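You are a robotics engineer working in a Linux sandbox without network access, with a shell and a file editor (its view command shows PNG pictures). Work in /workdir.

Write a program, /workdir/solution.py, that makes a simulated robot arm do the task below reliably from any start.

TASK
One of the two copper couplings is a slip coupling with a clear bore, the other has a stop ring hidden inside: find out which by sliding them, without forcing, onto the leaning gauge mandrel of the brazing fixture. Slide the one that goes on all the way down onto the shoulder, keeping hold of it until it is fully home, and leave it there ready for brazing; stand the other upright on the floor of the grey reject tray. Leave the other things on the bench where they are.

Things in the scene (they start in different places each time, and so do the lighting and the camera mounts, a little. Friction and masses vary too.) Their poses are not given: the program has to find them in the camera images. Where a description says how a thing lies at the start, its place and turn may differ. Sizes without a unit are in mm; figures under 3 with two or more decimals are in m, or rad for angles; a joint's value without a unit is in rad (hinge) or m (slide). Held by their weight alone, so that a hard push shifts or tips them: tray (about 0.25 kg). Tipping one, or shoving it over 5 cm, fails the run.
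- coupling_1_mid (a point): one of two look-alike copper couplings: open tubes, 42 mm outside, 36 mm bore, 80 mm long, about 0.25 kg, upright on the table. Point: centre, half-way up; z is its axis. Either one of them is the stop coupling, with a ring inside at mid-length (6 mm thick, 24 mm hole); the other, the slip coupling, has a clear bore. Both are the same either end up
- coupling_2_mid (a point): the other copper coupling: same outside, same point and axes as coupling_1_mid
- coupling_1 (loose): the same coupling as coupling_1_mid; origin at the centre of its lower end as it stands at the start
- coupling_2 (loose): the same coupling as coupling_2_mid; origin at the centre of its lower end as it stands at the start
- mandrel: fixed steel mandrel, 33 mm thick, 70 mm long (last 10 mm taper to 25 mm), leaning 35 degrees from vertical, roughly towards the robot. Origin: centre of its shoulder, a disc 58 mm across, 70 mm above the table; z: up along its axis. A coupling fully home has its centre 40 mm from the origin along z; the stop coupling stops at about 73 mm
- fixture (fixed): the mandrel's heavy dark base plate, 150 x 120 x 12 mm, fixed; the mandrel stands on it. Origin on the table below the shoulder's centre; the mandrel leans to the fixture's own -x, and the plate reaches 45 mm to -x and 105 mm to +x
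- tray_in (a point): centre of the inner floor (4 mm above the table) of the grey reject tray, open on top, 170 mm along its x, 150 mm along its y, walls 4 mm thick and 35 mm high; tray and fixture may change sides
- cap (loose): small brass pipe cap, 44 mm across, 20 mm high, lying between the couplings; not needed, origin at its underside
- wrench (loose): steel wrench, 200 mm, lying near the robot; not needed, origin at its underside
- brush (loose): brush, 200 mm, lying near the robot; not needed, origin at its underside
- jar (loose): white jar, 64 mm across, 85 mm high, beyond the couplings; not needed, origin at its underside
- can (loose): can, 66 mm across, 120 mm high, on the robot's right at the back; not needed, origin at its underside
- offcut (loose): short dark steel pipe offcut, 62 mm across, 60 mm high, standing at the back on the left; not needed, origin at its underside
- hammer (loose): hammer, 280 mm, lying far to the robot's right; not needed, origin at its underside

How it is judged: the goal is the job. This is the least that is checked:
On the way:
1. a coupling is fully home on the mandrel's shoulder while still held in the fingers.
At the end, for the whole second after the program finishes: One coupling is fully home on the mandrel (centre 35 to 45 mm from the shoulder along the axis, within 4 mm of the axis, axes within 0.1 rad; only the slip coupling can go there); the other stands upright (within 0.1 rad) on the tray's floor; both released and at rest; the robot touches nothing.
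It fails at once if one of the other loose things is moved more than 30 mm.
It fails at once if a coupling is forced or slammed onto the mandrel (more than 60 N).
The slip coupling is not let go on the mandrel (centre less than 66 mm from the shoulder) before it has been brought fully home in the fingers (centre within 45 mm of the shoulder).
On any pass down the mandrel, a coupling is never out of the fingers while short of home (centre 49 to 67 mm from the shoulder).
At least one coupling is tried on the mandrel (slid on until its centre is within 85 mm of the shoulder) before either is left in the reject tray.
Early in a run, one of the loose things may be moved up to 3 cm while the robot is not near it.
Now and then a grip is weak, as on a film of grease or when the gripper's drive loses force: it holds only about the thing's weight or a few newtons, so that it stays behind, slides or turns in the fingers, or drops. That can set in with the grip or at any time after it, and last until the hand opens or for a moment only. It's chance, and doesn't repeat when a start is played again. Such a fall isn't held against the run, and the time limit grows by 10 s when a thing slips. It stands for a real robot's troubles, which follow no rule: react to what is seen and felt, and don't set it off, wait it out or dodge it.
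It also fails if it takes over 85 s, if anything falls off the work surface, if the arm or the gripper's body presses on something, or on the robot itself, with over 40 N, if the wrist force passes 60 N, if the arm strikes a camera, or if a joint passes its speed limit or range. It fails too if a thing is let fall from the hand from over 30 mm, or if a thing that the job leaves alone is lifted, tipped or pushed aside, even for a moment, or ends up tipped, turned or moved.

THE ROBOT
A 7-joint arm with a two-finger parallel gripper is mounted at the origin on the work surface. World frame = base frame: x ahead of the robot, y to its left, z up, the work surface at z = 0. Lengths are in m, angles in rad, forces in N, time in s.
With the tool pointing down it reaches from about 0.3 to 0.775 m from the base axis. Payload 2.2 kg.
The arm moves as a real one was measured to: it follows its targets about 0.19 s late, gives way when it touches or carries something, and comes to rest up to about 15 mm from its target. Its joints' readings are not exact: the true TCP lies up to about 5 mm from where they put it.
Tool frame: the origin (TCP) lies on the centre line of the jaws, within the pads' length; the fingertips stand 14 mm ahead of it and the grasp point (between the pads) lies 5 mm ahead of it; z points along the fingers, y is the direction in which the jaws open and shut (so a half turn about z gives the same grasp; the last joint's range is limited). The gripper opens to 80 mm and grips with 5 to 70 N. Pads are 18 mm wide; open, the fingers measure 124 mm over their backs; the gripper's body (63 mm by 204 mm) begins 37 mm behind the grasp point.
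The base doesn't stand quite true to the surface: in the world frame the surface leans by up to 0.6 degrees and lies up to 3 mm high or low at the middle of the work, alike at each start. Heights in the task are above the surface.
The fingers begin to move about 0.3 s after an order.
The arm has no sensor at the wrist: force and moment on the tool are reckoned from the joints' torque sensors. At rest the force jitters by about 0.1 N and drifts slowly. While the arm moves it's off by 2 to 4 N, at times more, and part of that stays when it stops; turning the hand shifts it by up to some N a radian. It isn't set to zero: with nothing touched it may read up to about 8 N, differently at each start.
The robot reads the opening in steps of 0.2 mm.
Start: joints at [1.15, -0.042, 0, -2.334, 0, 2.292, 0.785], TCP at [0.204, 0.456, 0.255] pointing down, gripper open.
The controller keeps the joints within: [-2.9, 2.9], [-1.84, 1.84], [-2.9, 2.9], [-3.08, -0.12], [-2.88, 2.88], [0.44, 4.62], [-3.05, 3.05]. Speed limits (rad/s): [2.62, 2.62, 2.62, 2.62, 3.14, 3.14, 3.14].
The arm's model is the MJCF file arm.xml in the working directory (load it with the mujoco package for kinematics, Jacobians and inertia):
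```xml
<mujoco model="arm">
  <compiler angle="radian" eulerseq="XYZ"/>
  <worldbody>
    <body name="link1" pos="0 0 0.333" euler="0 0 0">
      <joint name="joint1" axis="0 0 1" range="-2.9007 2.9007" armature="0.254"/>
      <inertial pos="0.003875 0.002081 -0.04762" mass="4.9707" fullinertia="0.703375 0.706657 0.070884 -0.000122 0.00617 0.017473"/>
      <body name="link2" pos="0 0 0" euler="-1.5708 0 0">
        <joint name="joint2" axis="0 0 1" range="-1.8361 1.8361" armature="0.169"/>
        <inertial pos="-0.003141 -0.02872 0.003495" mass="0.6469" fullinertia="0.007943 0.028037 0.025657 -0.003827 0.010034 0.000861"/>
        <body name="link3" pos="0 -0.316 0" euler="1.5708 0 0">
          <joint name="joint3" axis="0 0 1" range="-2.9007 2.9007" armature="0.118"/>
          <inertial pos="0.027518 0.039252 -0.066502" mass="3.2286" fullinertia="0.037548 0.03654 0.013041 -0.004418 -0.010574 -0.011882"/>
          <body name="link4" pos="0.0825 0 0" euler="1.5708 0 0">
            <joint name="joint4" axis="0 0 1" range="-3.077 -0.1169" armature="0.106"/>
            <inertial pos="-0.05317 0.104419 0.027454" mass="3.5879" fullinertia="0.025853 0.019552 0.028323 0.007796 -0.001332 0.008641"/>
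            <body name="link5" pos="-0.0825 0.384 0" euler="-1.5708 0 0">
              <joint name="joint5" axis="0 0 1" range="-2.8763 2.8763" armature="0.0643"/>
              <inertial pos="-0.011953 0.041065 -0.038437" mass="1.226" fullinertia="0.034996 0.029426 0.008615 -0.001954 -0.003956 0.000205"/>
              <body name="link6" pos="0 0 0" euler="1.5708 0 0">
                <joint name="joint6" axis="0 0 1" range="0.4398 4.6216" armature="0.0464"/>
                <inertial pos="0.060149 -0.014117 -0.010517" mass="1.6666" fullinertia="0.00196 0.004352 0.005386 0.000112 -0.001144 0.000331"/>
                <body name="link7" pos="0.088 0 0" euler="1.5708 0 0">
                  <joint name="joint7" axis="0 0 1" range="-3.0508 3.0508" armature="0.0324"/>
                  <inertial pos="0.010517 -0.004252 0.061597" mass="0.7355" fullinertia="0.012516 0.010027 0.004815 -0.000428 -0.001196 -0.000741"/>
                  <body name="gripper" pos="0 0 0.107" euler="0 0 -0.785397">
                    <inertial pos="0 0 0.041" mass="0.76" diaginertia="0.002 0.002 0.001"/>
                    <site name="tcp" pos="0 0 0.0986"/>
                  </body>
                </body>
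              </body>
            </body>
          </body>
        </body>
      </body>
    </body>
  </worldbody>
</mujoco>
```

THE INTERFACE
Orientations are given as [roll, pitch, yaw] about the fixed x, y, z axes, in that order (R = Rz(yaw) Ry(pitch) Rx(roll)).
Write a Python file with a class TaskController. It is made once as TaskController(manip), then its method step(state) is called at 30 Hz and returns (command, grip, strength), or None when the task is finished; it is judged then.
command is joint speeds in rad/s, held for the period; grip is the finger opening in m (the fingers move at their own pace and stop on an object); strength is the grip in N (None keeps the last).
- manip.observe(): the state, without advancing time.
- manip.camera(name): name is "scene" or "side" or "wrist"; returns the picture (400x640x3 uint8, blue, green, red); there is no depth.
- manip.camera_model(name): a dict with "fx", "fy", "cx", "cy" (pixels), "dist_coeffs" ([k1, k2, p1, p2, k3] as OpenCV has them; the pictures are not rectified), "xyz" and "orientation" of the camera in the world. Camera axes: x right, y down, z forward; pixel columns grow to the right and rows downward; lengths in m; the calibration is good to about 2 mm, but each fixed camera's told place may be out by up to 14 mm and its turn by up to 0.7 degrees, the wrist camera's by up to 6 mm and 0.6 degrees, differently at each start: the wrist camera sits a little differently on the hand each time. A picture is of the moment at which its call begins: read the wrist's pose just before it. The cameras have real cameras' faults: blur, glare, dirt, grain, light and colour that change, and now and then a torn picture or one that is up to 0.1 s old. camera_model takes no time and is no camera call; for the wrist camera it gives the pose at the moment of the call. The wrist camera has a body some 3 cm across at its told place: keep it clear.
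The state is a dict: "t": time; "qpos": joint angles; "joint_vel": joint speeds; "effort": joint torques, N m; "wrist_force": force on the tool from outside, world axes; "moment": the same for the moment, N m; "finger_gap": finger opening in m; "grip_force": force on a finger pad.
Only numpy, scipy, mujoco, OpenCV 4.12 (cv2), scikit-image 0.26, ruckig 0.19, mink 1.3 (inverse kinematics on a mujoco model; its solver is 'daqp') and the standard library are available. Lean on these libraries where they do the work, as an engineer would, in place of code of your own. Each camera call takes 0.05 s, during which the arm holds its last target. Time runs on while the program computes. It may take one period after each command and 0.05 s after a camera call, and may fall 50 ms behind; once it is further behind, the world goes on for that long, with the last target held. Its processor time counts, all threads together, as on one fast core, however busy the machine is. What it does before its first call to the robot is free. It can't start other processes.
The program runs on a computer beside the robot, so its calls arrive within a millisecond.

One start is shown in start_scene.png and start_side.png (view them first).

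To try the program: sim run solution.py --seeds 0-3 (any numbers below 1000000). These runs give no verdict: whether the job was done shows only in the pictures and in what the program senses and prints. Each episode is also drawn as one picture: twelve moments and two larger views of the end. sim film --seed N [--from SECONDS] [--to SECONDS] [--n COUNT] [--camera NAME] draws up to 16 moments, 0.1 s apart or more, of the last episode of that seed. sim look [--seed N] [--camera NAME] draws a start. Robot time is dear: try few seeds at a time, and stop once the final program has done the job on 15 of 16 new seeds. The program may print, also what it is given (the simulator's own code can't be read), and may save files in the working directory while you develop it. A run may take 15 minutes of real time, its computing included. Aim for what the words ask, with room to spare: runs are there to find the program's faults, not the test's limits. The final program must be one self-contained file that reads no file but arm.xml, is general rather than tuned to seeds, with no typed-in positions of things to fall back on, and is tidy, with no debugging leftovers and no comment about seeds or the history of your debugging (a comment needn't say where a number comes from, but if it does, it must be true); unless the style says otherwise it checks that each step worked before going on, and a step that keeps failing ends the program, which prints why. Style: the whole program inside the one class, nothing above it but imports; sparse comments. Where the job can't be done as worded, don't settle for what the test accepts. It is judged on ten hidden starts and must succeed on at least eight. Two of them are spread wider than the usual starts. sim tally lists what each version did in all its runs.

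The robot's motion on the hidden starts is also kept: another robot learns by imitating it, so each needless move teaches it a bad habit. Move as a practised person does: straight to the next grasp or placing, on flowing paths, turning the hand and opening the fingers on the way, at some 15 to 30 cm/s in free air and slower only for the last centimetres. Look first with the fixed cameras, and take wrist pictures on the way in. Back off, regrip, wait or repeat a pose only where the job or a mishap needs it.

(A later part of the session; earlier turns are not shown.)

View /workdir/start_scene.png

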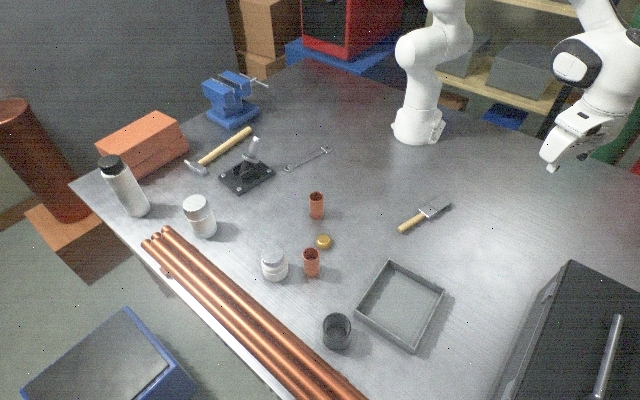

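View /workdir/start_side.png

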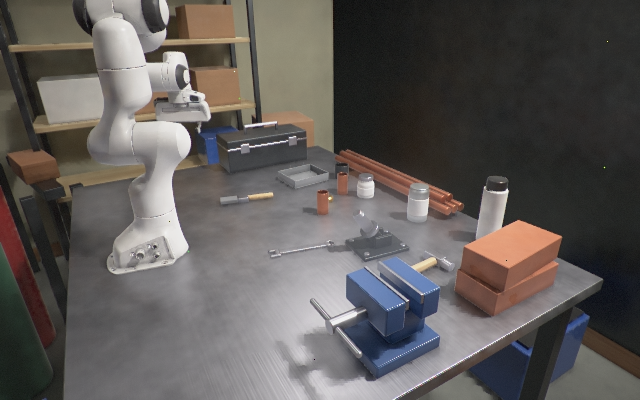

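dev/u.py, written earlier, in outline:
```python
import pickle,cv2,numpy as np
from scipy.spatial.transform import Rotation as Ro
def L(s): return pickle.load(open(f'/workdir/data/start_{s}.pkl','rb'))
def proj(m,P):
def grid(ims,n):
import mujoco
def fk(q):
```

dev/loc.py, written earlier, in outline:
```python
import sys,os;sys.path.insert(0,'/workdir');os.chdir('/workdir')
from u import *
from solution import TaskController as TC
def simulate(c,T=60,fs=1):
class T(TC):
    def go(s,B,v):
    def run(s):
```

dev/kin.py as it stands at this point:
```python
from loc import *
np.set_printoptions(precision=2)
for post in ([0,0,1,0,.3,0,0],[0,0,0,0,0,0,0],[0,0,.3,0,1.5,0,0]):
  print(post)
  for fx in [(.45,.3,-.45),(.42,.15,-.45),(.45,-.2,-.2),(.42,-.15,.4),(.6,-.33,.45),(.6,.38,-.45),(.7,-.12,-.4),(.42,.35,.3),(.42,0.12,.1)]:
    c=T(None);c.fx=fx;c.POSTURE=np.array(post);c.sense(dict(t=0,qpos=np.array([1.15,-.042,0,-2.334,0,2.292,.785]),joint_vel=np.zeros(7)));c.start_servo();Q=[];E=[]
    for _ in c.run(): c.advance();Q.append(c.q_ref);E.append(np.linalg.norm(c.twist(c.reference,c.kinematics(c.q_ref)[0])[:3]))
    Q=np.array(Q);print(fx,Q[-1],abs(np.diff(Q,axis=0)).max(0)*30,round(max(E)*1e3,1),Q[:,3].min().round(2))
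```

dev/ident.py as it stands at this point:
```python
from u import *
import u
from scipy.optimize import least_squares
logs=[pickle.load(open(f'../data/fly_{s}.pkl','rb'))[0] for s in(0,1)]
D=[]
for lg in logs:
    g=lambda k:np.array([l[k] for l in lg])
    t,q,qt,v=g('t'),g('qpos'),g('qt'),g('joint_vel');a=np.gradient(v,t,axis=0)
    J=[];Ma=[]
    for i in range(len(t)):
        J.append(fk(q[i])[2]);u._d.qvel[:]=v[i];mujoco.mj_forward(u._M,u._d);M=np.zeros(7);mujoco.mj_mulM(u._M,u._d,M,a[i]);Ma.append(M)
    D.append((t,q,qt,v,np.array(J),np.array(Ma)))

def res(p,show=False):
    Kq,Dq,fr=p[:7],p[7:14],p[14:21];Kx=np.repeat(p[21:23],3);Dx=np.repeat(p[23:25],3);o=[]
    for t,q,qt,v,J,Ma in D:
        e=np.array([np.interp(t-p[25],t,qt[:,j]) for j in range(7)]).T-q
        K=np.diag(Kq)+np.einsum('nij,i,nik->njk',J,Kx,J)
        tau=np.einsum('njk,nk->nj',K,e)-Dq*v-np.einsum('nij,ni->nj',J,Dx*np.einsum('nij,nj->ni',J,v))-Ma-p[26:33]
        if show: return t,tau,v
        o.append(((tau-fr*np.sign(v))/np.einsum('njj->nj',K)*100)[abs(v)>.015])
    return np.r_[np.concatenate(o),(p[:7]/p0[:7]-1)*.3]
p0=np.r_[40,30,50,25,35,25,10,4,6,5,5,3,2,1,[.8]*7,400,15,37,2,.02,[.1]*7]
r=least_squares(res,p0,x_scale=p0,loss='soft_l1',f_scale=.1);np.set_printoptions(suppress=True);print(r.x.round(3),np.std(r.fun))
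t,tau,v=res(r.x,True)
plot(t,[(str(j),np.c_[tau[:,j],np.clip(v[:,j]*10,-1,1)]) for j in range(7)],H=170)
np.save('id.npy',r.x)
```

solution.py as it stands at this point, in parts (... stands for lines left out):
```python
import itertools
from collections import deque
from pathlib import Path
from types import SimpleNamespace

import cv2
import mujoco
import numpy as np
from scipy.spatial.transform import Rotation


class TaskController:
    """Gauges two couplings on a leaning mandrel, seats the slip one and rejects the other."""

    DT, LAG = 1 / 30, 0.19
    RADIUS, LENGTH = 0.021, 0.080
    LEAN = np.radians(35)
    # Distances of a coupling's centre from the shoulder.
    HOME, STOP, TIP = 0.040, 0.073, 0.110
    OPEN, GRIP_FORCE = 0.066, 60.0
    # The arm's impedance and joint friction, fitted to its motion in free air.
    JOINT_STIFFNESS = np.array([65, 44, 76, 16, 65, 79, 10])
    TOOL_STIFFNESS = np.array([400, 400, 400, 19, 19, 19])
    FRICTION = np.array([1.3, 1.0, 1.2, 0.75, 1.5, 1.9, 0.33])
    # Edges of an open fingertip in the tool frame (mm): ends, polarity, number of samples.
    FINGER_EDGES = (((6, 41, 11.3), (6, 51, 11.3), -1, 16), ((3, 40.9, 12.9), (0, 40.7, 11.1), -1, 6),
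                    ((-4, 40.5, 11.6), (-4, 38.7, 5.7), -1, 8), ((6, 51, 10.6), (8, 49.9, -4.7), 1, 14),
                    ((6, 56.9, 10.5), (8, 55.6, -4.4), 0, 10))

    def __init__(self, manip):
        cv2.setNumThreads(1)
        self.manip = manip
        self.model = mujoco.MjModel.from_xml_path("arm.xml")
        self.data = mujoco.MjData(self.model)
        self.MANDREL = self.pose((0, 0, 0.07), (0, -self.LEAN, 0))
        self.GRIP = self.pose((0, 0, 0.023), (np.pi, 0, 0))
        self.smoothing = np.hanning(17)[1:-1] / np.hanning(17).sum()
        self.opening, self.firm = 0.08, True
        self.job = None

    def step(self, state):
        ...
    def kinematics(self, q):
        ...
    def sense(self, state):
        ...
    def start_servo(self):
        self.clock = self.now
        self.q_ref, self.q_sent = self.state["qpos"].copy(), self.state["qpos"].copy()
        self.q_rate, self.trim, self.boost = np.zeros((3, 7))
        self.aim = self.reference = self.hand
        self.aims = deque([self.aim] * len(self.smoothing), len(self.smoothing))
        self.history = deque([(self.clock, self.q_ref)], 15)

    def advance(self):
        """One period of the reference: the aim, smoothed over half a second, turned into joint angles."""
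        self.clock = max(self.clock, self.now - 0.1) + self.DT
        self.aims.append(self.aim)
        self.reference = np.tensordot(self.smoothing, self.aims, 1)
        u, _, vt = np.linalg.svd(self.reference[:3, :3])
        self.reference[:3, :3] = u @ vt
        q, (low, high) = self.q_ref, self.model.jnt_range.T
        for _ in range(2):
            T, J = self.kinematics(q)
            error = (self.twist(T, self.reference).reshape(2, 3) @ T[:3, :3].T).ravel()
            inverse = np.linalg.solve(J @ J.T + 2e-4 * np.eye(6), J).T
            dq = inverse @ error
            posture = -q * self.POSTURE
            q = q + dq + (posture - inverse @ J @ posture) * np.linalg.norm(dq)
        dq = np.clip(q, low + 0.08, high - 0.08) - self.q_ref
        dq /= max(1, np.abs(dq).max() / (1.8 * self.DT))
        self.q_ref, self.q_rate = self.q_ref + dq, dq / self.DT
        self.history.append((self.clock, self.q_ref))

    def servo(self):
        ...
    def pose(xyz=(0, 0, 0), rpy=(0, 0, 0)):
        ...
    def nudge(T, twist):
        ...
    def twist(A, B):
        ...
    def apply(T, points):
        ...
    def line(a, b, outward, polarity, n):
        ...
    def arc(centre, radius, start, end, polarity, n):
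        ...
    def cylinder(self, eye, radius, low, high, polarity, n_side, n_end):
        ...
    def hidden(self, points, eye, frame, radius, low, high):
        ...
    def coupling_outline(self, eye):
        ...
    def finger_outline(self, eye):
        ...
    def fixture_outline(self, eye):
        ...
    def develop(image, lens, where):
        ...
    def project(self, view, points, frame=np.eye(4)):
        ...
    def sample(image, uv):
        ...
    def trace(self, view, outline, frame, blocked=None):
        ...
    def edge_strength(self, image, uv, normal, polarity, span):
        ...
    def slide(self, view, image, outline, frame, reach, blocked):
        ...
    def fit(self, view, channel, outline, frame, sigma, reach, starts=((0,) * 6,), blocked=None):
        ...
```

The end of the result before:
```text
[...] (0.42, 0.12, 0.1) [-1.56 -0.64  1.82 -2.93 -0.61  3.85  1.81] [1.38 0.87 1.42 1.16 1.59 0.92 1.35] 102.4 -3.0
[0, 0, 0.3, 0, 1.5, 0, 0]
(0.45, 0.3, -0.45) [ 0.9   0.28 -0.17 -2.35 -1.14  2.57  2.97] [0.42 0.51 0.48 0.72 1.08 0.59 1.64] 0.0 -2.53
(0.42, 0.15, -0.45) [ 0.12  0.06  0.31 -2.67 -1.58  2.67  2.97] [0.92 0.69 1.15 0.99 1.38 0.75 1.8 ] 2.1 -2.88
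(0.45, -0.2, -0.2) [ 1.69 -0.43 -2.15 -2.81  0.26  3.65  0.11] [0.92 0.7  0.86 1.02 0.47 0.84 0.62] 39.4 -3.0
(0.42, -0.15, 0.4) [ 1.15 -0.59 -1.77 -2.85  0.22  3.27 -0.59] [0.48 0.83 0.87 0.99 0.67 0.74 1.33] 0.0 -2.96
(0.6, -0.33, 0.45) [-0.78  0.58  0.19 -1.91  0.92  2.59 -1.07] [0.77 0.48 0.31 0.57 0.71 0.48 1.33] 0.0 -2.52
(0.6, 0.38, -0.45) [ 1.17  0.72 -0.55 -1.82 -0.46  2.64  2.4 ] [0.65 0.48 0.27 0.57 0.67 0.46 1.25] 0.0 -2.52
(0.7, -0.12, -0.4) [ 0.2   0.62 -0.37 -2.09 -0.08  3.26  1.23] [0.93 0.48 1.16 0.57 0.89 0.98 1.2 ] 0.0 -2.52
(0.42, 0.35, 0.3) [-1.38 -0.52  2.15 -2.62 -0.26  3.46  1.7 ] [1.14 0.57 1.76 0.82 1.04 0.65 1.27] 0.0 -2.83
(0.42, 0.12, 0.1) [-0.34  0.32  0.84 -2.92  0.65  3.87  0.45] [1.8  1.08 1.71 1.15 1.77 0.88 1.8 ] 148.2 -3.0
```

```bash
cd /workdir; python - <<'E'
t=open('solution.py').read()
t=t.replace("from pathlib import Path\n","").replace("import mujoco\n","import mink\nimport mujoco\n").replace("from scipy.spatial","from scipy.optimize import least_squares\nfrom scipy.spatial")
t=t.replace('''        self.opening, self.firm = 0.08, True
        self.job = None
''','''        self.configuration = mink.Configuration(self.model)
        self.tool_task = mink.FrameTask("tcp", "site", position_cost=1.0, orientation_cost=0.3)
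        self.posture_task = mink.PostureTask(self.model, cost=0.003)
        self.limits = [mink.ConfigurationLimit(self.model, min_distance_from_limits=0.08),
                       mink.VelocityLimit(self.model, {f"joint{i}": 1.8 for i in range(1, 8)})]
        self.grid = np.stack(np.meshgrid(np.arange(0.25, 0.85, self.CELL), np.arange(-0.55, 0.58, self.CELL), 0,
                                         indexing="ij"), -1)[:, :, 0]
        self.opening, self.firm = 0.08, True
        self.job = self.held = self.watch = None
        self.next_look = 0.0
''').replace("    OPEN, GRIP_FORCE = 0.066, 60.0\n","    OPEN, GRIP_FORCE = 0.066, 60.0\n    CELL = 0.003\n")
t=t.replace("    def __init__(",'''    class Mishap(Exception):
        """The coupling is not in the hand as it should be."""

    def __init__(''')
a=t.index("        q, (low, high) = self.q_ref");b=t.index("        self.history.append")
t=t[:a]+'''        self.configuration.update(self.q_ref)
        self.tool_task.set_target(mink.SE3.from_matrix(self.reference))
        pull = min(np.linalg.norm(self.q_rate) * 0.15, 0.15)
        self.posture_task.set_target(self.q_ref + pull * (self.posture - self.q_ref))
        self.q_rate = mink.solve_ik(self.configuration, [self.tool_task, self.posture_task], self.DT, "daqp",
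                                    limits=self.limits)
        self.q_ref = self.q_ref + self.q_rate * self.DT
'''+t[b:]
t=t.replace('''        self.q_ref, self.q_sent = self.state["qpos"].copy(), self.state["qpos"].copy()
''','''        self.q_ref = self.q_sent = self.posture = self.state["qpos"].copy()
''').replace("self.KF","0.9").replace("self.VF","0.02").replace("self.KI","2.5").replace("self.KP","0.35")
t=t.replace("#JOB\n",'''    # ---- the job ----

    def run(self):
        self.survey()
        self.seated = self.rejected = False
        for coupling in self.couplings:
            for _ in range(4):
                try:
                    yield from self.handle(coupling)
                    break
                except self.Mishap as mishap:
                    print(f"{self.now:.1f} s: {mishap}")
                    yield from self.recover(coupling)
            else:
                raise RuntimeError("a coupling keeps slipping from the hand")
        yield from self.wait(0.6)
        print("Done: slip coupling home, stop coupling in the tray.")

    def handle(self, coupling):
        yield from self.pick(coupling)
        if not self.seated and not coupling.stops:
            coupling.stops = yield from self.gauge()
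            if not coupling.stops:
                yield from self.release(coupling, 0.06)
                self.seated = True
                return
            if self.rejected:
                raise RuntimeError("neither coupling goes home")
            yield from self.withdraw()
        spot = self.tray @ self.pose((-0.01, 0, 0.004 + self.LENGTH / 2))
        yield from self.set_down(spot)
        yield from self.release(coupling, 0.10)
        self.rejected = True

    def recover(self, coupling):
        raise RuntimeError("lost")
        yield

    def pick(self, coupling):
        self.opening = min(self.opening, 0.08) if self.opening > self.OPEN else self.OPEN
        others = [c for c in self.couplings if c is not coupling]
        turn, posture = yield from self.plan(self.facing(coupling.pose) @ self.GRIP, others)
        coupling.fixes, coupling.sure = [], False
        level = self.facing(coupling.pose) @ turn

        def above(height):
            frame = level.copy()
            frame[:3, 3] = coupling.pose[:3, 3]
            return frame @ self.pose((0, 0, height)) @ self.GRIP

        self.watch = lambda: self.look_at_coupling(coupling)
        yield from self.travel(lambda: above(0.11), 0.27, posture)
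        self.opening = self.OPEN
        yield from self.travel(lambda: above(0.055), 0.11)
        yield from self.until(lambda: coupling.sure, 3, "the coupling can't be made out", lambda: above(0.055))
        yield from self.travel(lambda: above(0), 0.08)
        self.watch = None
        yield from self.until(lambda: self.twist(self.aim, self.hand)[2] > -0.012, 2, "the grasp is blocked")
        yield from self.close()
        offset = self.twist(self.hand, coupling.pose)[:3] * [1, 0, 1]
        self.held = self.pose(offset, (np.pi, 0, 0))
        self.in_hand = []
        start = self.aim
        self.watch = self.look_at_held
        yield from self.travel(lambda: self.pose((0, 0, 0.11)) @ start, 0.2)

    def close(self):
        self.opening = 0.0
        yield from self.until(lambda: self.state["finger_gap"] < 0.046 and self.state["grip_force"] > 2
                              or self.state["finger_gap"] < 0.036, 2.5, "the fingers don't close")
        if self.state["finger_gap"] < 0.036:
            raise self.Mishap("the fingers closed on nothing")

    def gauge(self):
        """Slide the held coupling on until it stops; true if it stops on a ring."""
        others = [c for c in self.couplings if not c.in_hand]
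        mandrel = self.fixture.pose @ self.MANDREL
        turn, posture = yield from self.plan(mandrel @ self.pose((0, 0, self.HOME)) @ self.GRIP, others, 0.11)
        self.on_axis = lambda d: (self.fixture.pose @ self.MANDREL @ turn @ self.pose((0, 0, d))
                                  @ np.linalg.inv(self.held))
        self.watch = self.look_at_fixture
        self.fixture.fixes, self.fixture.sure = [], False
        yield from self.travel(lambda: self.on_axis(self.TIP + 0.05), 0.24, posture)
        for _ in range(4):
            yield from self.travel(lambda: self.on_axis(self.TIP + 0.015), 0.06)
            yield from self.until(lambda: self.fixture.sure, 3, "the mandrel can't be made out",
                                  lambda: self.on_axis(self.TIP + 0.015))
            depth = yield from self.slide_on()
            if depth < self.HOME + 0.006:
                return False
            if abs(depth - self.STOP) < 0.007:
                return True
            print(f"{self.now:.1f} s: caught {depth * 1000:.0f} mm from the shoulder, trying again")
            yield from self.withdraw()
            self.fixture.fixes, self.fixture.sure = [], False
            self.watch = self.look_at_fixture
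        raise RuntimeError("the coupling keeps catching on the mandrel")

    def depth(self):
        return self.twist(self.fixture.pose @ self.MANDREL, self.hand @ self.held)[2]

    def slide_on(self):
        axis = (self.fixture.pose @ self.MANDREL)[:3, 2]
        free, pushes = deque(maxlen=10), deque([0], 3)
        aim = self.TIP + 0.015
        while aim > self.HOME - 0.06:
            depth, force = self.depth(), self.state["wrist_force"] @ axis
            if depth > self.TIP + 0.003 or not free:
                free.append(force)
            if depth < self.TIP + 0.008:
                self.watch = None
            if depth < self.TIP - 0.012:
                self.firm = False
            pushes.append(force - np.median(free))
            expected = min(abs(depth - self.HOME), abs(depth - self.STOP)) < 0.005 or depth > self.TIP - 0.004
            if min(pushes) > (7 if expected else 14) and abs(self.velocity[:3] @ axis) < 0.012:
                break
            aim -= 0.045 * self.DT
            self.aim = self.on_axis(aim)
            yield from self.period()
        self.ease_off(self.on_axis(self.depth()))
        self.look_at_held()
        return self.depth()

    def withdraw(self):
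        self.watch = self.look_at_held
        yield from self.travel(lambda: self.on_axis(self.TIP + 0.005), 0.09)
        yield from self.travel(lambda: self.on_axis(self.TIP + 0.04), 0.12)
        self.firm = True

    def set_down(self, spot):
        others = [c for c in self.couplings if not c.in_hand]
        spot = self.facing(spot)
        turn, posture = yield from self.plan(spot @ self.GRIP, others)

        def above(height):
            return spot @ turn @ self.pose((0, 0, height)) @ np.linalg.inv(self.held)

        yield from self.cross(lambda: above(0.08), posture)
        yield from self.travel(lambda: above(0.015), 0.13)
        free, pushes = deque(maxlen=8), deque([0], 2)
        for aim in np.arange(0.015, -0.045, -0.035 * self.DT):
            height, force = self.twist(spot, self.hand @ self.held)[2], self.state["wrist_force"][2]
            if height > 0.01 or not free:
                free.append(force)
            else:
                self.watch, self.firm = None, False
            pushes.append(force - np.median(free))
            if min(pushes) > 4.5 and abs(self.velocity[2]) < 0.01:
                break
            self.aim = above(aim)
            yield from self.period()
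        if abs(height) > 0.022:
            raise RuntimeError("the coupling doesn't come to rest on the floor")
        self.ease_off(above(height))

    def release(self, coupling, retreat):
        coupling.pose, self.held, self.opening = self.hand @ self.held, None, self.OPEN
        yield from self.until(lambda: self.state["finger_gap"] > 0.054, 2.5, "the fingers don't open")
        self.firm = True
        clear = self.aim @ self.pose((0, 0, -retreat))
        yield from self.travel(lambda: clear, 0.15)

    # ---- moves ----

    def period(self):
        if self.held is not None and self.state["finger_gap"] < 0.034:
            raise self.Mishap("the coupling has left the fingers")
        if self.watch and self.now >= self.next_look:
            self.next_look = self.now + 0.28
            self.watch()
        yield

    def wait(self, seconds):
        for _ in range(round(seconds / self.DT)):
            yield from self.period()

    def until(self, condition, seconds, failure, goal=None):
        deadline = self.now + seconds
        while not condition():
            if self.now > deadline:
                raise RuntimeError(failure)
            if goal:
                self.aim = goal()
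            yield from self.period()

    def travel(self, goal, speed, posture=None):
        """Move the aim straight to a goal that may be corrected on the way."""
        start, bent = self.aim, self.posture
        way = self.twist(start, goal())
        seconds = max(np.linalg.norm(way[:3]) / speed, np.linalg.norm(way[3:]) / 1.0)
        if posture is not None:
            bent, seconds = self.q_ref, max(seconds, np.abs(posture - self.q_ref).max() / 1.2)
        steps = int(seconds / self.DT) + 1
        for share in np.arange(1, steps + 1) / steps:
            self.aim = self.nudge(start, share * self.twist(start, goal()))
            self.posture = bent if posture is None else bent + share * (posture - bent)
            yield from self.period()

    def cross(self, goal, posture):
        yield from self.travel(goal, 0.26, posture)

    def ease_off(self, pose):
        self.aims.extend([self.reference] * 5 + [pose] * (len(self.aims) - 5))
        self.aims.rotate(0)
        self.aim = pose

    def facing(self, frame):
        return self.pose(frame[:3, 3], (0, 0, np.arctan2(frame[1, 3], frame[0, 3])))

    def plan(self, hand, couplings, standoff=0.08):
        """Choose the turn about the approach axis that clears the neighbours, and the arm's posture."""
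        goal, (low, high) = hand @ self.pose((0, 0, -standoff)), self.model.jnt_range.T

        def cost(q):
            near_limits = np.maximum(q - high + 0.3, 0) + np.maximum(low + 0.3 - q, 0)
            return np.r_[self.twist(goal, self.kinematics(q)[0]) * [60, 60, 60, 20, 20, 1],
                         0.4 * (q - self.q_ref), q * [0, 0, 0.6, 0, 0.2, 0, 0], 5 * near_limits]

        solutions = []
        for bend in (0, -1, 1):
            guess = [np.arctan2(goal[1, 3], goal[0, 3]), 0.2, 0, -2.3, bend, 2.6, 0.8 - bend]
            solutions.append(least_squares(cost, guess, method="lm", xtol=1e-2, ftol=1e-2))
        posture = min(solutions, key=lambda s: s.cost).x
        posture[6] -= self.twist(goal, self.kinematics(posture)[0])[5]
        balls = self.obstacles(couplings)

        def price(angle):
            tight = max(0.025 - self.clearance(hand @ self.pose(rpy=(0, 0, -angle)), balls), 0)
            return 100 * tight + 0.3 * abs(angle) + 10 * max(abs(posture[6] - angle) - 2.5, 0)

        angle = min(np.linspace(-1.6, 1.6, 33), key=price)
        posture[6] -= angle
        return self.pose(rpy=(0, 0, angle)), posture
        yield

    def obstacles(self, couplings):
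        """Things that reach up to the hand, as balls: centre and radius."""
        mandrel = self.fixture.pose @ self.MANDREL
        balls = [[*self.apply(mandrel, np.array([0, 0, z])), 0.03] for z in (0, 0.03, 0.06)]
        balls += [[*self.apply(c.pose, np.array([0, 0, z])), 0.024] for c in couplings for z in (0, 0.02)]
        return np.array(balls + self.clutter)

    def clearance(self, hand, balls):
        local = self.apply(np.linalg.inv(hand), balls[:, :3])
        boxes = (((0, 0, -0.072), (0.032, 0.102, 0.04)), ((0, 0, -0.01), (0.011, 0.055, 0.024)),
                 ((0.07, 0, -0.08), (0.034, 0.02, 0.02)))
        gaps = np.array([np.linalg.norm((np.abs(local - centre) - half).clip(0), axis=1) for centre, half in boxes])
        return (gaps - balls[:, 3]).min()

    # ---- wrist camera ----

    def picture(self, name):
        self.sense(self.manip.observe())
        lens = self.manip.camera_model(name)
        where = self.hand @ self.eye if name == "wrist" else self.pose(lens["xyz"], lens["orientation"])
        view = self.develop(self.manip.camera(name), lens, where)
        view.hand = self.hand
        self.sense(self.manip.observe())
        return view

    def calibrate_wrist(self):
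        """Correct the wrist camera's place on the hand from where it sees the open fingertips."""
        lens = self.manip.camera_model("wrist")
        self.eye = np.linalg.inv(self.hand) @ self.pose(lens["xyz"], lens["orientation"])
        starts = np.outer(np.linspace(-0.006, 0.006, 5), np.r_[self.eye[:3, 2], 0, 0, 0])
        for _ in range(4):
            view = self.picture("wrist")
            hand, seen = self.fit(view, "grey", self.finger_outline, view.hand, [0.004] * 6, 36, starts)
            if seen > 0.6 and np.linalg.norm(self.twist(view.hand, hand)[:3]) < 0.012:
                self.eye = np.linalg.inv(hand) @ view.pose
                return
        print("The fingertips can't be made out; going by the wrist camera's told place.")

    def update(self, thing, pose, tolerance):
        """Take a new fix; once two agree, a fix that agrees with no recent one is not followed."""
        agrees = any(np.linalg.norm(self.twist(fix, pose)[:3]) < tolerance for fix in thing.fixes[-2:])
        if agrees or not thing.sure:
            thing.pose, thing.sure = pose, agrees
        thing.fixes.append(pose)

    def in_view(self, pose, reach):
        x, y, z = self.apply(np.linalg.inv(self.hand @ self.eye), pose[:3, 3])
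        return abs(x) < 0.65 * z and abs(y) < 0.42 * z and z < reach

    def look_at_coupling(self, coupling):
        if not self.in_view(coupling.pose, 0.36):
            return
        view = self.picture("wrist")
        guess = self.pose([*coupling.pose[:2, 3], self.LENGTH / 2])
        pose, seen = self.fit(view, "copper", self.coupling_outline, guess, [0.03, 0.03, 0.005, 0.004, 0.004, 1e-4],
                              24 if coupling.sure else 84)
        if seen > 0.55:
            self.update(coupling, pose, 0.005)

    def look_at_held(self, view=None):
        view = view or self.picture("wrist")
        pose, seen = self.fit(view, "copper", self.coupling_outline, view.hand @ self.held,
                              [0.002, 0.001, 0.006, 0.004, 0.015, 1e-4], 24,
                              blocked=lambda p: self.apply(np.linalg.inv(view.hand), p)[:, 2] < 0.018)
        if seen > 0.5:
            self.held = np.linalg.inv(view.hand) @ pose

    def look_at_fixture(self):
        view = self.picture("wrist")
        self.look_at_held(view)
        if not self.in_view(self.fixture.pose @ self.pose((0.03, 0, 0.02)), 0.45):
            return
        guess = self.pose(self.fixture.pose[:3, 3] * [1, 1, 0], (0, 0, self.twist(np.eye(4), self.fixture.pose)[5]))
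        starts = np.outer([0] if self.fixture.fixes else [-0.08, 0, 0.08], [0, 0, 0, 0, 0, 1])
        pose, seen = self.fit(view, "grey", self.fixture_outline, guess, [0.02, 0.02, 0.005, 0.007, 0.007, 0.06],
                              24 if self.fixture.sure else 45, starts,
                              lambda p: self.hidden(p, view.pose[:3, 3], view.hand @ self.held, 0.023, -0.042, 0.04))
        if seen > 0.55:
            self.update(self.fixture, pose, 0.003)

    # ---- fixed cameras ----

    def survey(self):
        self.calibrate_wrist()
        for _ in range(3):
            scene, side = self.picture("scene"), self.picture("side")
            couplings = self.find_couplings([scene, side])
            fixture = self.find_fixture(scene)
            if len(couplings) < 2 or fixture is None:
                continue
            self.tray = self.find_tray(scene, fixture)
            if self.tray is not None:
                break
        else:
            raise RuntimeError("the couplings, the fixture and the tray can't all be found")
        self.fixture = SimpleNamespace(pose=fixture, fixes=[], sure=False)
        couplings.sort(key=lambda c: np.linalg.norm(c[:2, 3] - self.hand[:2, 3]))
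        self.couplings = [SimpleNamespace(pose=c, fixes=[], sure=False, stops=False, in_hand=False) for c in couplings]
        self.clutter = self.find_post(scene, 0.033, 0.12) + self.find_post(scene, 0.032, 0.085)

    def overhead(self, view, image, offset):
        """The picture laid out on the grid over the bench, raised and shifted by the offset."""
        return self.sample(image, self.project(view, self.grid + offset))

    def find_couplings(self, views):
        scores = []
        for view in views:
            copper = cv2.GaussianBlur(view.copper, (0, 0), 1)
            inside = np.array([self.overhead(view, copper, [0, 0, z]) for z in (0.008, 0.03, 0.05, 0.072)])
            beside = [self.overhead(view, copper, side * view.pose[:3, 0] + [0, 0, 0.04]) for side in (-0.034, 0.034)]
            scores.append(((inside.min(0) + inside.mean(0)) / 2 - np.min(beside, 0)).clip(0))
        score = np.sqrt(scores[0] * (scores[1] + 0.04))
        score[np.linalg.norm(self.grid, axis=2) > 0.8] = 0
        found = []
        while len(found) < 2 and score.max() > 0.08:
            place = self.grid.reshape(-1, 3)[score.argmax()]
            found.append(self.pose(place + [0, 0, self.LENGTH / 2]))
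            print("c", score.max())
            score[np.linalg.norm(self.grid - place, axis=2) < 0.065] = 0
        return found

    def find_rectangles(self, view, half_x, half_y, heights, dark):
        """The best-fitting rectangles on the bench, as score and pose, each some way from the last."""
        slopes = []
        for z in heights:
            flat = np.log(self.overhead(view, view.grey, [0, 0, z]) + 0.3)
            gx, gy = cv2.Sobel(flat, -1, 0, 1, scale=0.125), cv2.Sobel(flat, -1, 1, 0, scale=0.125)
            norm = np.hypot(gx, gy) + 0.005
            slopes.append((gx / norm, gy / norm))
        (rows, cols), a, b = flat.shape, round(half_x / self.CELL), round(half_y / self.CELL)
        yaws, scores = np.radians(np.arange(-45, 46, 5)), []
        for yaw in yaws:
            c, s = float(np.cos(yaw)), float(np.sin(yaw))
            size = int(cols * c + rows * abs(s)), int(rows * c + cols * abs(s))
            turn = np.array([[c, s], [-s, c]])
            warp = np.c_[turn, ([cols, rows] - turn @ size) / 2]
            sides = 0
            for gx, gy in slopes:
                ex, ey = (cv2.warpAffine(e, warp, size, flags=cv2.WARP_INVERSE_MAP | cv2.INTER_LINEAR)
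                          for e in (gx * c + gy * s, gy * c - gx * s))
                ex, ey = (ex * abs(ex), ey * abs(ey)) if dark else (ex * ex - ey * ey, ey * ey - ex * ex)
                ex, ey = cv2.blur(ex, (int(1.8 * b) | 1, 3)), cv2.blur(ey, (3, int(1.8 * a) | 1))
                sign = -1 if dark else 1
                sides = sides + np.array([np.roll(ex, -a, 0), sign * np.roll(ex, a, 0),
                                          np.roll(ey, -b, 1), sign * np.roll(ey, b, 1)])
            scores.append(cv2.warpAffine((sides.mean(0) + 0.5 * sides.min(0)) / len(slopes), warp, (cols, rows)))
        score, yaw = np.max(scores, 0), yaws[np.argmax(scores, 0)]
        while score.max() > 0.2:
            best = np.unravel_index(score.argmax(), score.shape)
            yield score[best], self.pose(self.grid[best], (0, 0, yaw[best]))
            score[np.linalg.norm(self.grid - self.grid[best], axis=2) < 0.05] = 0

    def find_fixture(self, view):
        starts, fits = np.outer([-0.15, 0, 0.15], [0, 0, 0, 0, 0, 1]), [(0.7, None)]
        for score, plate in itertools.islice(self.find_rectangles(view, 0.075, 0.06, [0.006], True), 3):
            pose, seen = self.fit(view, "grey", self.fixture_outline, plate @ self.pose((-0.03, 0, 0)),
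                                  [0.02, 0.02, 0.001, 0.002, 0.002, 0.2], 6, starts)
            fits.append((score + seen, pose))
            print("f", round(score, 2), round(seen, 2))
        return max(fits, key=lambda f: f[0])[1]

    def find_tray(self, view, fixture):
        plate = self.apply(fixture, np.array([0.03, 0, 0]))
        for score, tray in self.find_rectangles(view, 0.087, 0.077, [0.035, 0.002], False):
            if np.linalg.norm(tray[:3, 3] - plate) > 0.18:
                print("t", round(score, 2))
                return tray
        return None

    def find_post(self, view, radius, height):
        """An upright cylinder at the back of the bench, as obstacle balls."""
        def outline(eye):
            return self.cylinder(eye, radius, 0, height, 0, 10, 10)

        tiles = [self.pose((x, y, 0)) for x in (0.68, 0.8) for y in np.arange(-0.42, 0.2, 0.12)]
        tiles.sort(key=lambda tile: -self.slide(view, view.grey, outline, tile, 24, None)[0])
        pose, seen = max((self.fit(view, "grey", outline, tile, [0.05, 0.05] + [1e-4] * 4, 24) for tile in tiles[:3]),
                         key=lambda f: f[1])
        print("p", round(seen, 2))
        return [[*pose[:2, 3], height - z, radius + 0.005] for z in (0.03, 0.06)] if seen > 0.4 else []

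''')
open('solution.py','w').write(t)
E
cd dev; cat > sv.py <<'E'
import sys,os,time,io,contextlib;sys.path.insert(0,'/workdir');os.chdir('/workdir')
from u import *
from solution import TaskController as TC
from vis import draw
class M:
    def __init__(s,d): s.d=d
    def observe(s): return s.d['st']
    def camera_model(s,n): return s.d[n+'_m']
    def camera(s,n): return s.d[n][0]
o=[]
for s in range(int(sys.argv[1]),int(sys.argv[2])):
    d=L(s);c=TC(M(d));c.sense(d['st']);t=time.process_time();b=io.StringIO()
    with contextlib.redirect_stdout(b): c.survey()
    print(s,round(time.process_time()-t,2),c.twist(np.eye(4),c.fixture.pose)[[0,1,5]].round(2),' '.join(w[:4] for w in b.getvalue().split()))
    vw=c.picture('scene');im=cv2.resize(d['scene'][0],None,fx=1.5,fy=1.5)
    draw(c,vw,im,c.fixture_outline,c.fixture.pose,k=1.5)
    for k in c.couplings: draw(c,vw,im,c.coupling_outline,k.pose,k=1.5,col=(255,255,0))
    P=c.apply(c.tray,np.array([[.087,.077,.035],[.087,-.077,.035],[-.087,-.077,.035],[-.087,.077,.035]]));cv2.polylines(im,[(c.project(vw,P)*1.5).astype('i4')],True,(0,255,0))
    for b in c.clutter[::2]: draw(c,vw,im,lambda e:c.cylinder(e,.033,0,b[2]+.03,0,10,10),c.pose((b[0],b[1],0)),k=1.5,col=(0,0,255) if b[2]>.07 else (255,0,0))
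    o.append(im[190:540,200:700])
cv2.imwrite('dev/a.png',grid(o,4))
E
OMP_NUM_THREADS=1 python sv.py 0 24
cat > kin.py <<'E'
from loc import *
import time
from types import SimpleNamespace as N
np.set_printoptions(precision=2)
class K(TC):
    def run(s):
        s.fixture=N(pose=s.pose((*s.fx[:2],0),(0,0,s.fx[2])));s.clutter=[]
        for cp in s.cps:
            C=s.facing(s.pose((*cp,.04)));up=lambda T,d:(lambda:T@s.pose((0,0,d))@s.GRIP)
            tr,po=yield from s.plan(C@s.GRIP,[]);C=C@tr
            yield from s.travel(up(C,.11),.27,po);yield from s.travel(up(C,0),.1);yield from s.wait(.6);yield from s.travel(up(C,.11),.2)
            M=s.fixture.pose@s.MANDREL;t=time.process_time();tr,po=yield from s.plan(up(M,.04)(),[],.11);s.tp=time.process_time()-t;M=M@tr;s.roll=s.twist(np.eye(4),tr)[5]
            yield from s.travel(up(M,.16),.24,po);yield from s.travel(up(M,.04),.05);yield from s.wait(.6);s.qe=s.q_ref;yield from s.travel(up(M,.15),.1)
for fx in [(.45,.3,-.45),(.42,.15,-.45),(.45,-.2,-.2),(.42,-.15,.4),(.6,-.33,.45),(.6,.38,-.45),(.7,-.12,-.4),(.42,.35,.3),(.42,0.12,.1),(.45,.2,.3),(.43,.29,0),(.4,.4,-.6),(.72,-.38,.5)]:
    c=K(None);c.fx=fx;c.cps=[(.72,.1),(.39,-.1)];c.sense(dict(t=0,qpos=np.array([1.15,-.042,0,-2.334,0,2.292,.785]),joint_vel=np.zeros(7)));c.start_servo();Q=[];E=[]
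    for _ in c.run(): c.advance();Q.append(c.q_ref);E.append(np.linalg.norm(c.twist(c.reference,c.kinematics(c.q_ref)[0])[:3]))
    Q=np.array(Q);print(fx,c.qe,round(c.roll,1),abs(np.diff(Q,axis=0)).max(0)*30,round(max(E)*1e3,1),Q[:,3].min().round(2),round(c.tp,3),len(Q)//30)
E
OMP_NUM_THREADS=1 python kin.py
```

View /workdir/dev/a.png

```text
0 0.24 [ 0.52  0.15 -0.38] c 0.33 c 0.33 f 0.69 0.85 f 0.39 0.34 f 0.39 0.37 t 0.62 p 0.82 p 0.78
1 0.24 [ 0.6  -0.32  0.16] c 0.30 c 0.28 f 0.8 0.69 f 0.37 0.19 f 0.36 0.38 t 0.76 p 0.8 p 0.75
2 0.24 [ 0.46  0.26 -0.33] c 0.32 c 0.31 f 0.81 0.87 f 0.44 0.87 f 0.41 0.28 t 0.57 p 0.88 p 0.82
3 0.25 [ 0.5   0.28 -0.24] c 0.33 c 0.32 f 0.72 0.91 f 0.42 0.34 f 0.39 0.25 t 0.6 p 0.85 p 0.8
4 0.24 [ 0.46  0.31 -0.33] c 0.33 c 0.32 f 0.7 0.82 f 0.42 0.34 f 0.41 0.32 t 0.77 p 0.78 p 0.85
5 0.24 [ 0.44  0.28 -0.32] c 0.31 c 0.31 f 0.94 0.93 f 0.5 0.35 f 0.46 0.39 t 0.63 p 0.82 p 0.8
6 0.24 [ 0.57  0.32 -0.09] c 0.28 c 0.27 f 0.81 0.87 f 0.42 0.34 f 0.39 0.21 t 0.78 p 0.75 p 0.52
7 0.26 [ 0.45 -0.22 -0.22] c 0.29 c 0.29 f 0.76 0.74 f 0.38 0.26 f 0.38 0.2 t 0.7 p 0.85 p 0.85
8 0.25 [0.46 0.33 0.22] c 0.24 c 0.22 f 1.1 0.92 f 0.41 0.24 f 0.4 0.91 t 0.76 p 0.78 p 0.72
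9 0.28 [ 0.52 -0.14  0.22] c 0.31 c 0.31 f 0.98 0.85 f 0.51 0.29 f 0.48 0.85 t 0.77 p 0.75 p 0.68
10 0.25 [ 0.56  0.37 -0.21] c 0.31 c 0.30 f 0.61 0.87 f 0.45 0.31 f 0.38 0.23 t 0.71 p 0.8 p 0.88
11 0.25 [ 0.42  0.29 -0.03] c 0.30 c 0.30 f 1.07 0.92 f 0.5 0.92 f 0.47 0.35 t 0.85 p 0.78 p 0.48
12 0.25 [ 0.61 -0.33  0.32] c 0.27 c 0.25 f 0.9 0.73 f 0.52 0.4 f 0.42 0.36 t 0.83 p 0.88 p 0.78
13 0.26 [ 0.54 -0.21 -0.19] c 0.36 c 0.35 f 0.92 0.83 f 0.49 0.36 f 0.41 0.82 t 0.71 p 0.72 p 0.75
14 0.26 [ 0.56 -0.28  0.29] c 0.31 c 0.29 f 0.84 0.82 f 0.51 0.82 f 0.42 0.34 t 0.65 p 0.57 p 0.62
15 0.25 [ 0.53  0.32 -0.37] c 0.28 c 0.24 f 0.89 0.89 f 0.53 0.39 f 0.38 0.22 t 0.67 p 0.92 p 0.55
16 0.24 [ 0.54 -0.29 -0.13] c 0.21 c 0.16 f 0.83 0.72 f 0.47 0.39 f 0.44 0.33 t 0.69 p 0.7 p 0.85
17 0.24 [ 0.52 -0.33  0.36] c 0.29 c 0.25 f 1.05 0.76 f 0.49 0.37 f 0.42 0.76 t 0.69 p 0.78 p 0.82
18 0.24 [ 0.69 -0.11 -0.34] c 0.28 c 0.25 f 0.8 0.88 f 0.48 0.29 f 0.47 0.3 t 0.78 p 0.82 p 0.72
19 0.24 [ 0.48  0.2  -0.28] c 0.34 c 0.33 f 0.87 0.87 f 0.52 0.33 f 0.44 0.44 t 0.86 p 0.8 p 0.75
20 0.24 [ 0.55 -0.37 -0.04] c 0.23 c 0.18 f 0.9 0.74 f 0.55 0.42 f 0.47 0.34 t 0.83 p 0.82 p 0.72
21 0.24 [ 0.52  0.35 -0.32] c 0.28 c 0.25 f 0.62 0.92 f 0.31 0.13 f 0.31 0.27 t 0.43 p 0.88 p 0.82
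22 0.26 [ 0.48 -0.29  0.09] c 0.33 c 0.33 f 0.88 0.74 f 0.49 0.3 f 0.43 0.74 t 0.68 p 0.88 p 0.8
23 0.25 [ 0.56  0.17 -0.31] c 0.36 c 0.35 f 0.88 0.88 f 0.39 0.5 f 0.39 0.28 t 0.62 p 0.85 p 0.52
(0.45, 0.3, -0.45) [ 0.7   0.28  0.03 -2.34 -1.2   2.53  2.61] 0.4 [0.54 0.67 0.29 1.1  0.8  0.71 1.28] 0.1 -2.86 0.012 20
(0.42, 0.15, -0.45) [ 0.34  0.06  0.1  -2.67 -1.58  2.68  2.85] 0.3 [0.53 0.8  0.44 1.32 1.06 0.83 1.38] 0.2 -2.96 0.014 19
(0.45, -0.2, -0.2) [ 0.04  0.37 -0.71 -2.73 -0.79  3.79  1.24] 0.0 [1.8  1.8  1.8  1.27 1.8  1.39 1.8 ] 3.0 -2.97 0.017 20
(0.42, -0.15, 0.4) [ 1.01 -0.91 -1.97 -2.67 -1.54  2.94  0.76] 0.0 [0.85 0.86 1.46 1.26 1.31 0.79 1.45] 0.3 -2.94 0.014 21
(0.6, -0.33, 0.45) [-0.79  0.58  0.2  -1.91  0.91  2.59 -1.07] 0.0 [0.52 0.65 0.19 0.93 0.85 0.62 1.45] 0.1 -2.72 0.015 20
(0.6, 0.38, -0.45) [ 0.86  0.65 -0.2  -1.78 -0.81  2.52  2.5 ] 0.1 [0.5  0.67 0.34 0.93 0.72 0.65 1.26] 0.1 -2.75 0.016 21
(0.7, -0.12, -0.4) [ 0.21  0.62 -0.37 -2.1  -0.05  3.26  1.2 ] 0.0 [1.19 0.75 1.   1.27 0.85 1.16 0.61] 0.2 -2.72 0.02 17
(0.42, 0.35, 0.3) [ 0.38  0.27  0.26 -2.39 -1.93  2.88  2.97] 0.0 [0.8  0.72 0.74 1.2  1.71 0.81 1.8 ] 0.2 -2.97 0.014 20
(0.42, 0.12, 0.1) [ 2.37 -0.85 -1.86 -2.82  0.91  4.23 -0.12] 0.0 [1.8  1.8  1.8  1.43 1.8  1.53 1.8 ] 41.8 -3.0 0.023 19
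(0.45, 0.2, 0.3) [ 0.37  0.27  0.17 -2.81  0.33  3.7   0.67] 0.0 [1.8  0.8  1.8  1.39 1.8  1.29 1.7 ] 11.1 -3.0 0.015 19
(0.43, 0.29, 0) [ 0.41  0.2   0.19 -2.48 -1.73  2.77  2.92] 0.1 [0.65 0.74 0.49 1.23 1.22 0.82 1.42] 0.2 -2.96 0.015 20
(0.4, 0.4, -0.6) [ 1.03  0.41 -0.05 -2.13 -0.86  2.32  2.54] 0.5 [0.62 0.67 0.34 0.93 0.6  0.62 1.15] 0.1 -2.86 0.012 22
(0.72, -0.38, 0.5) [-0.79  0.96  0.28 -1.29  0.5   2.42 -0.72] 0.0 [0.51 0.72 0.18 1.21 0.64 0.64 1.31] 0.2 -2.72 0.017 20
```

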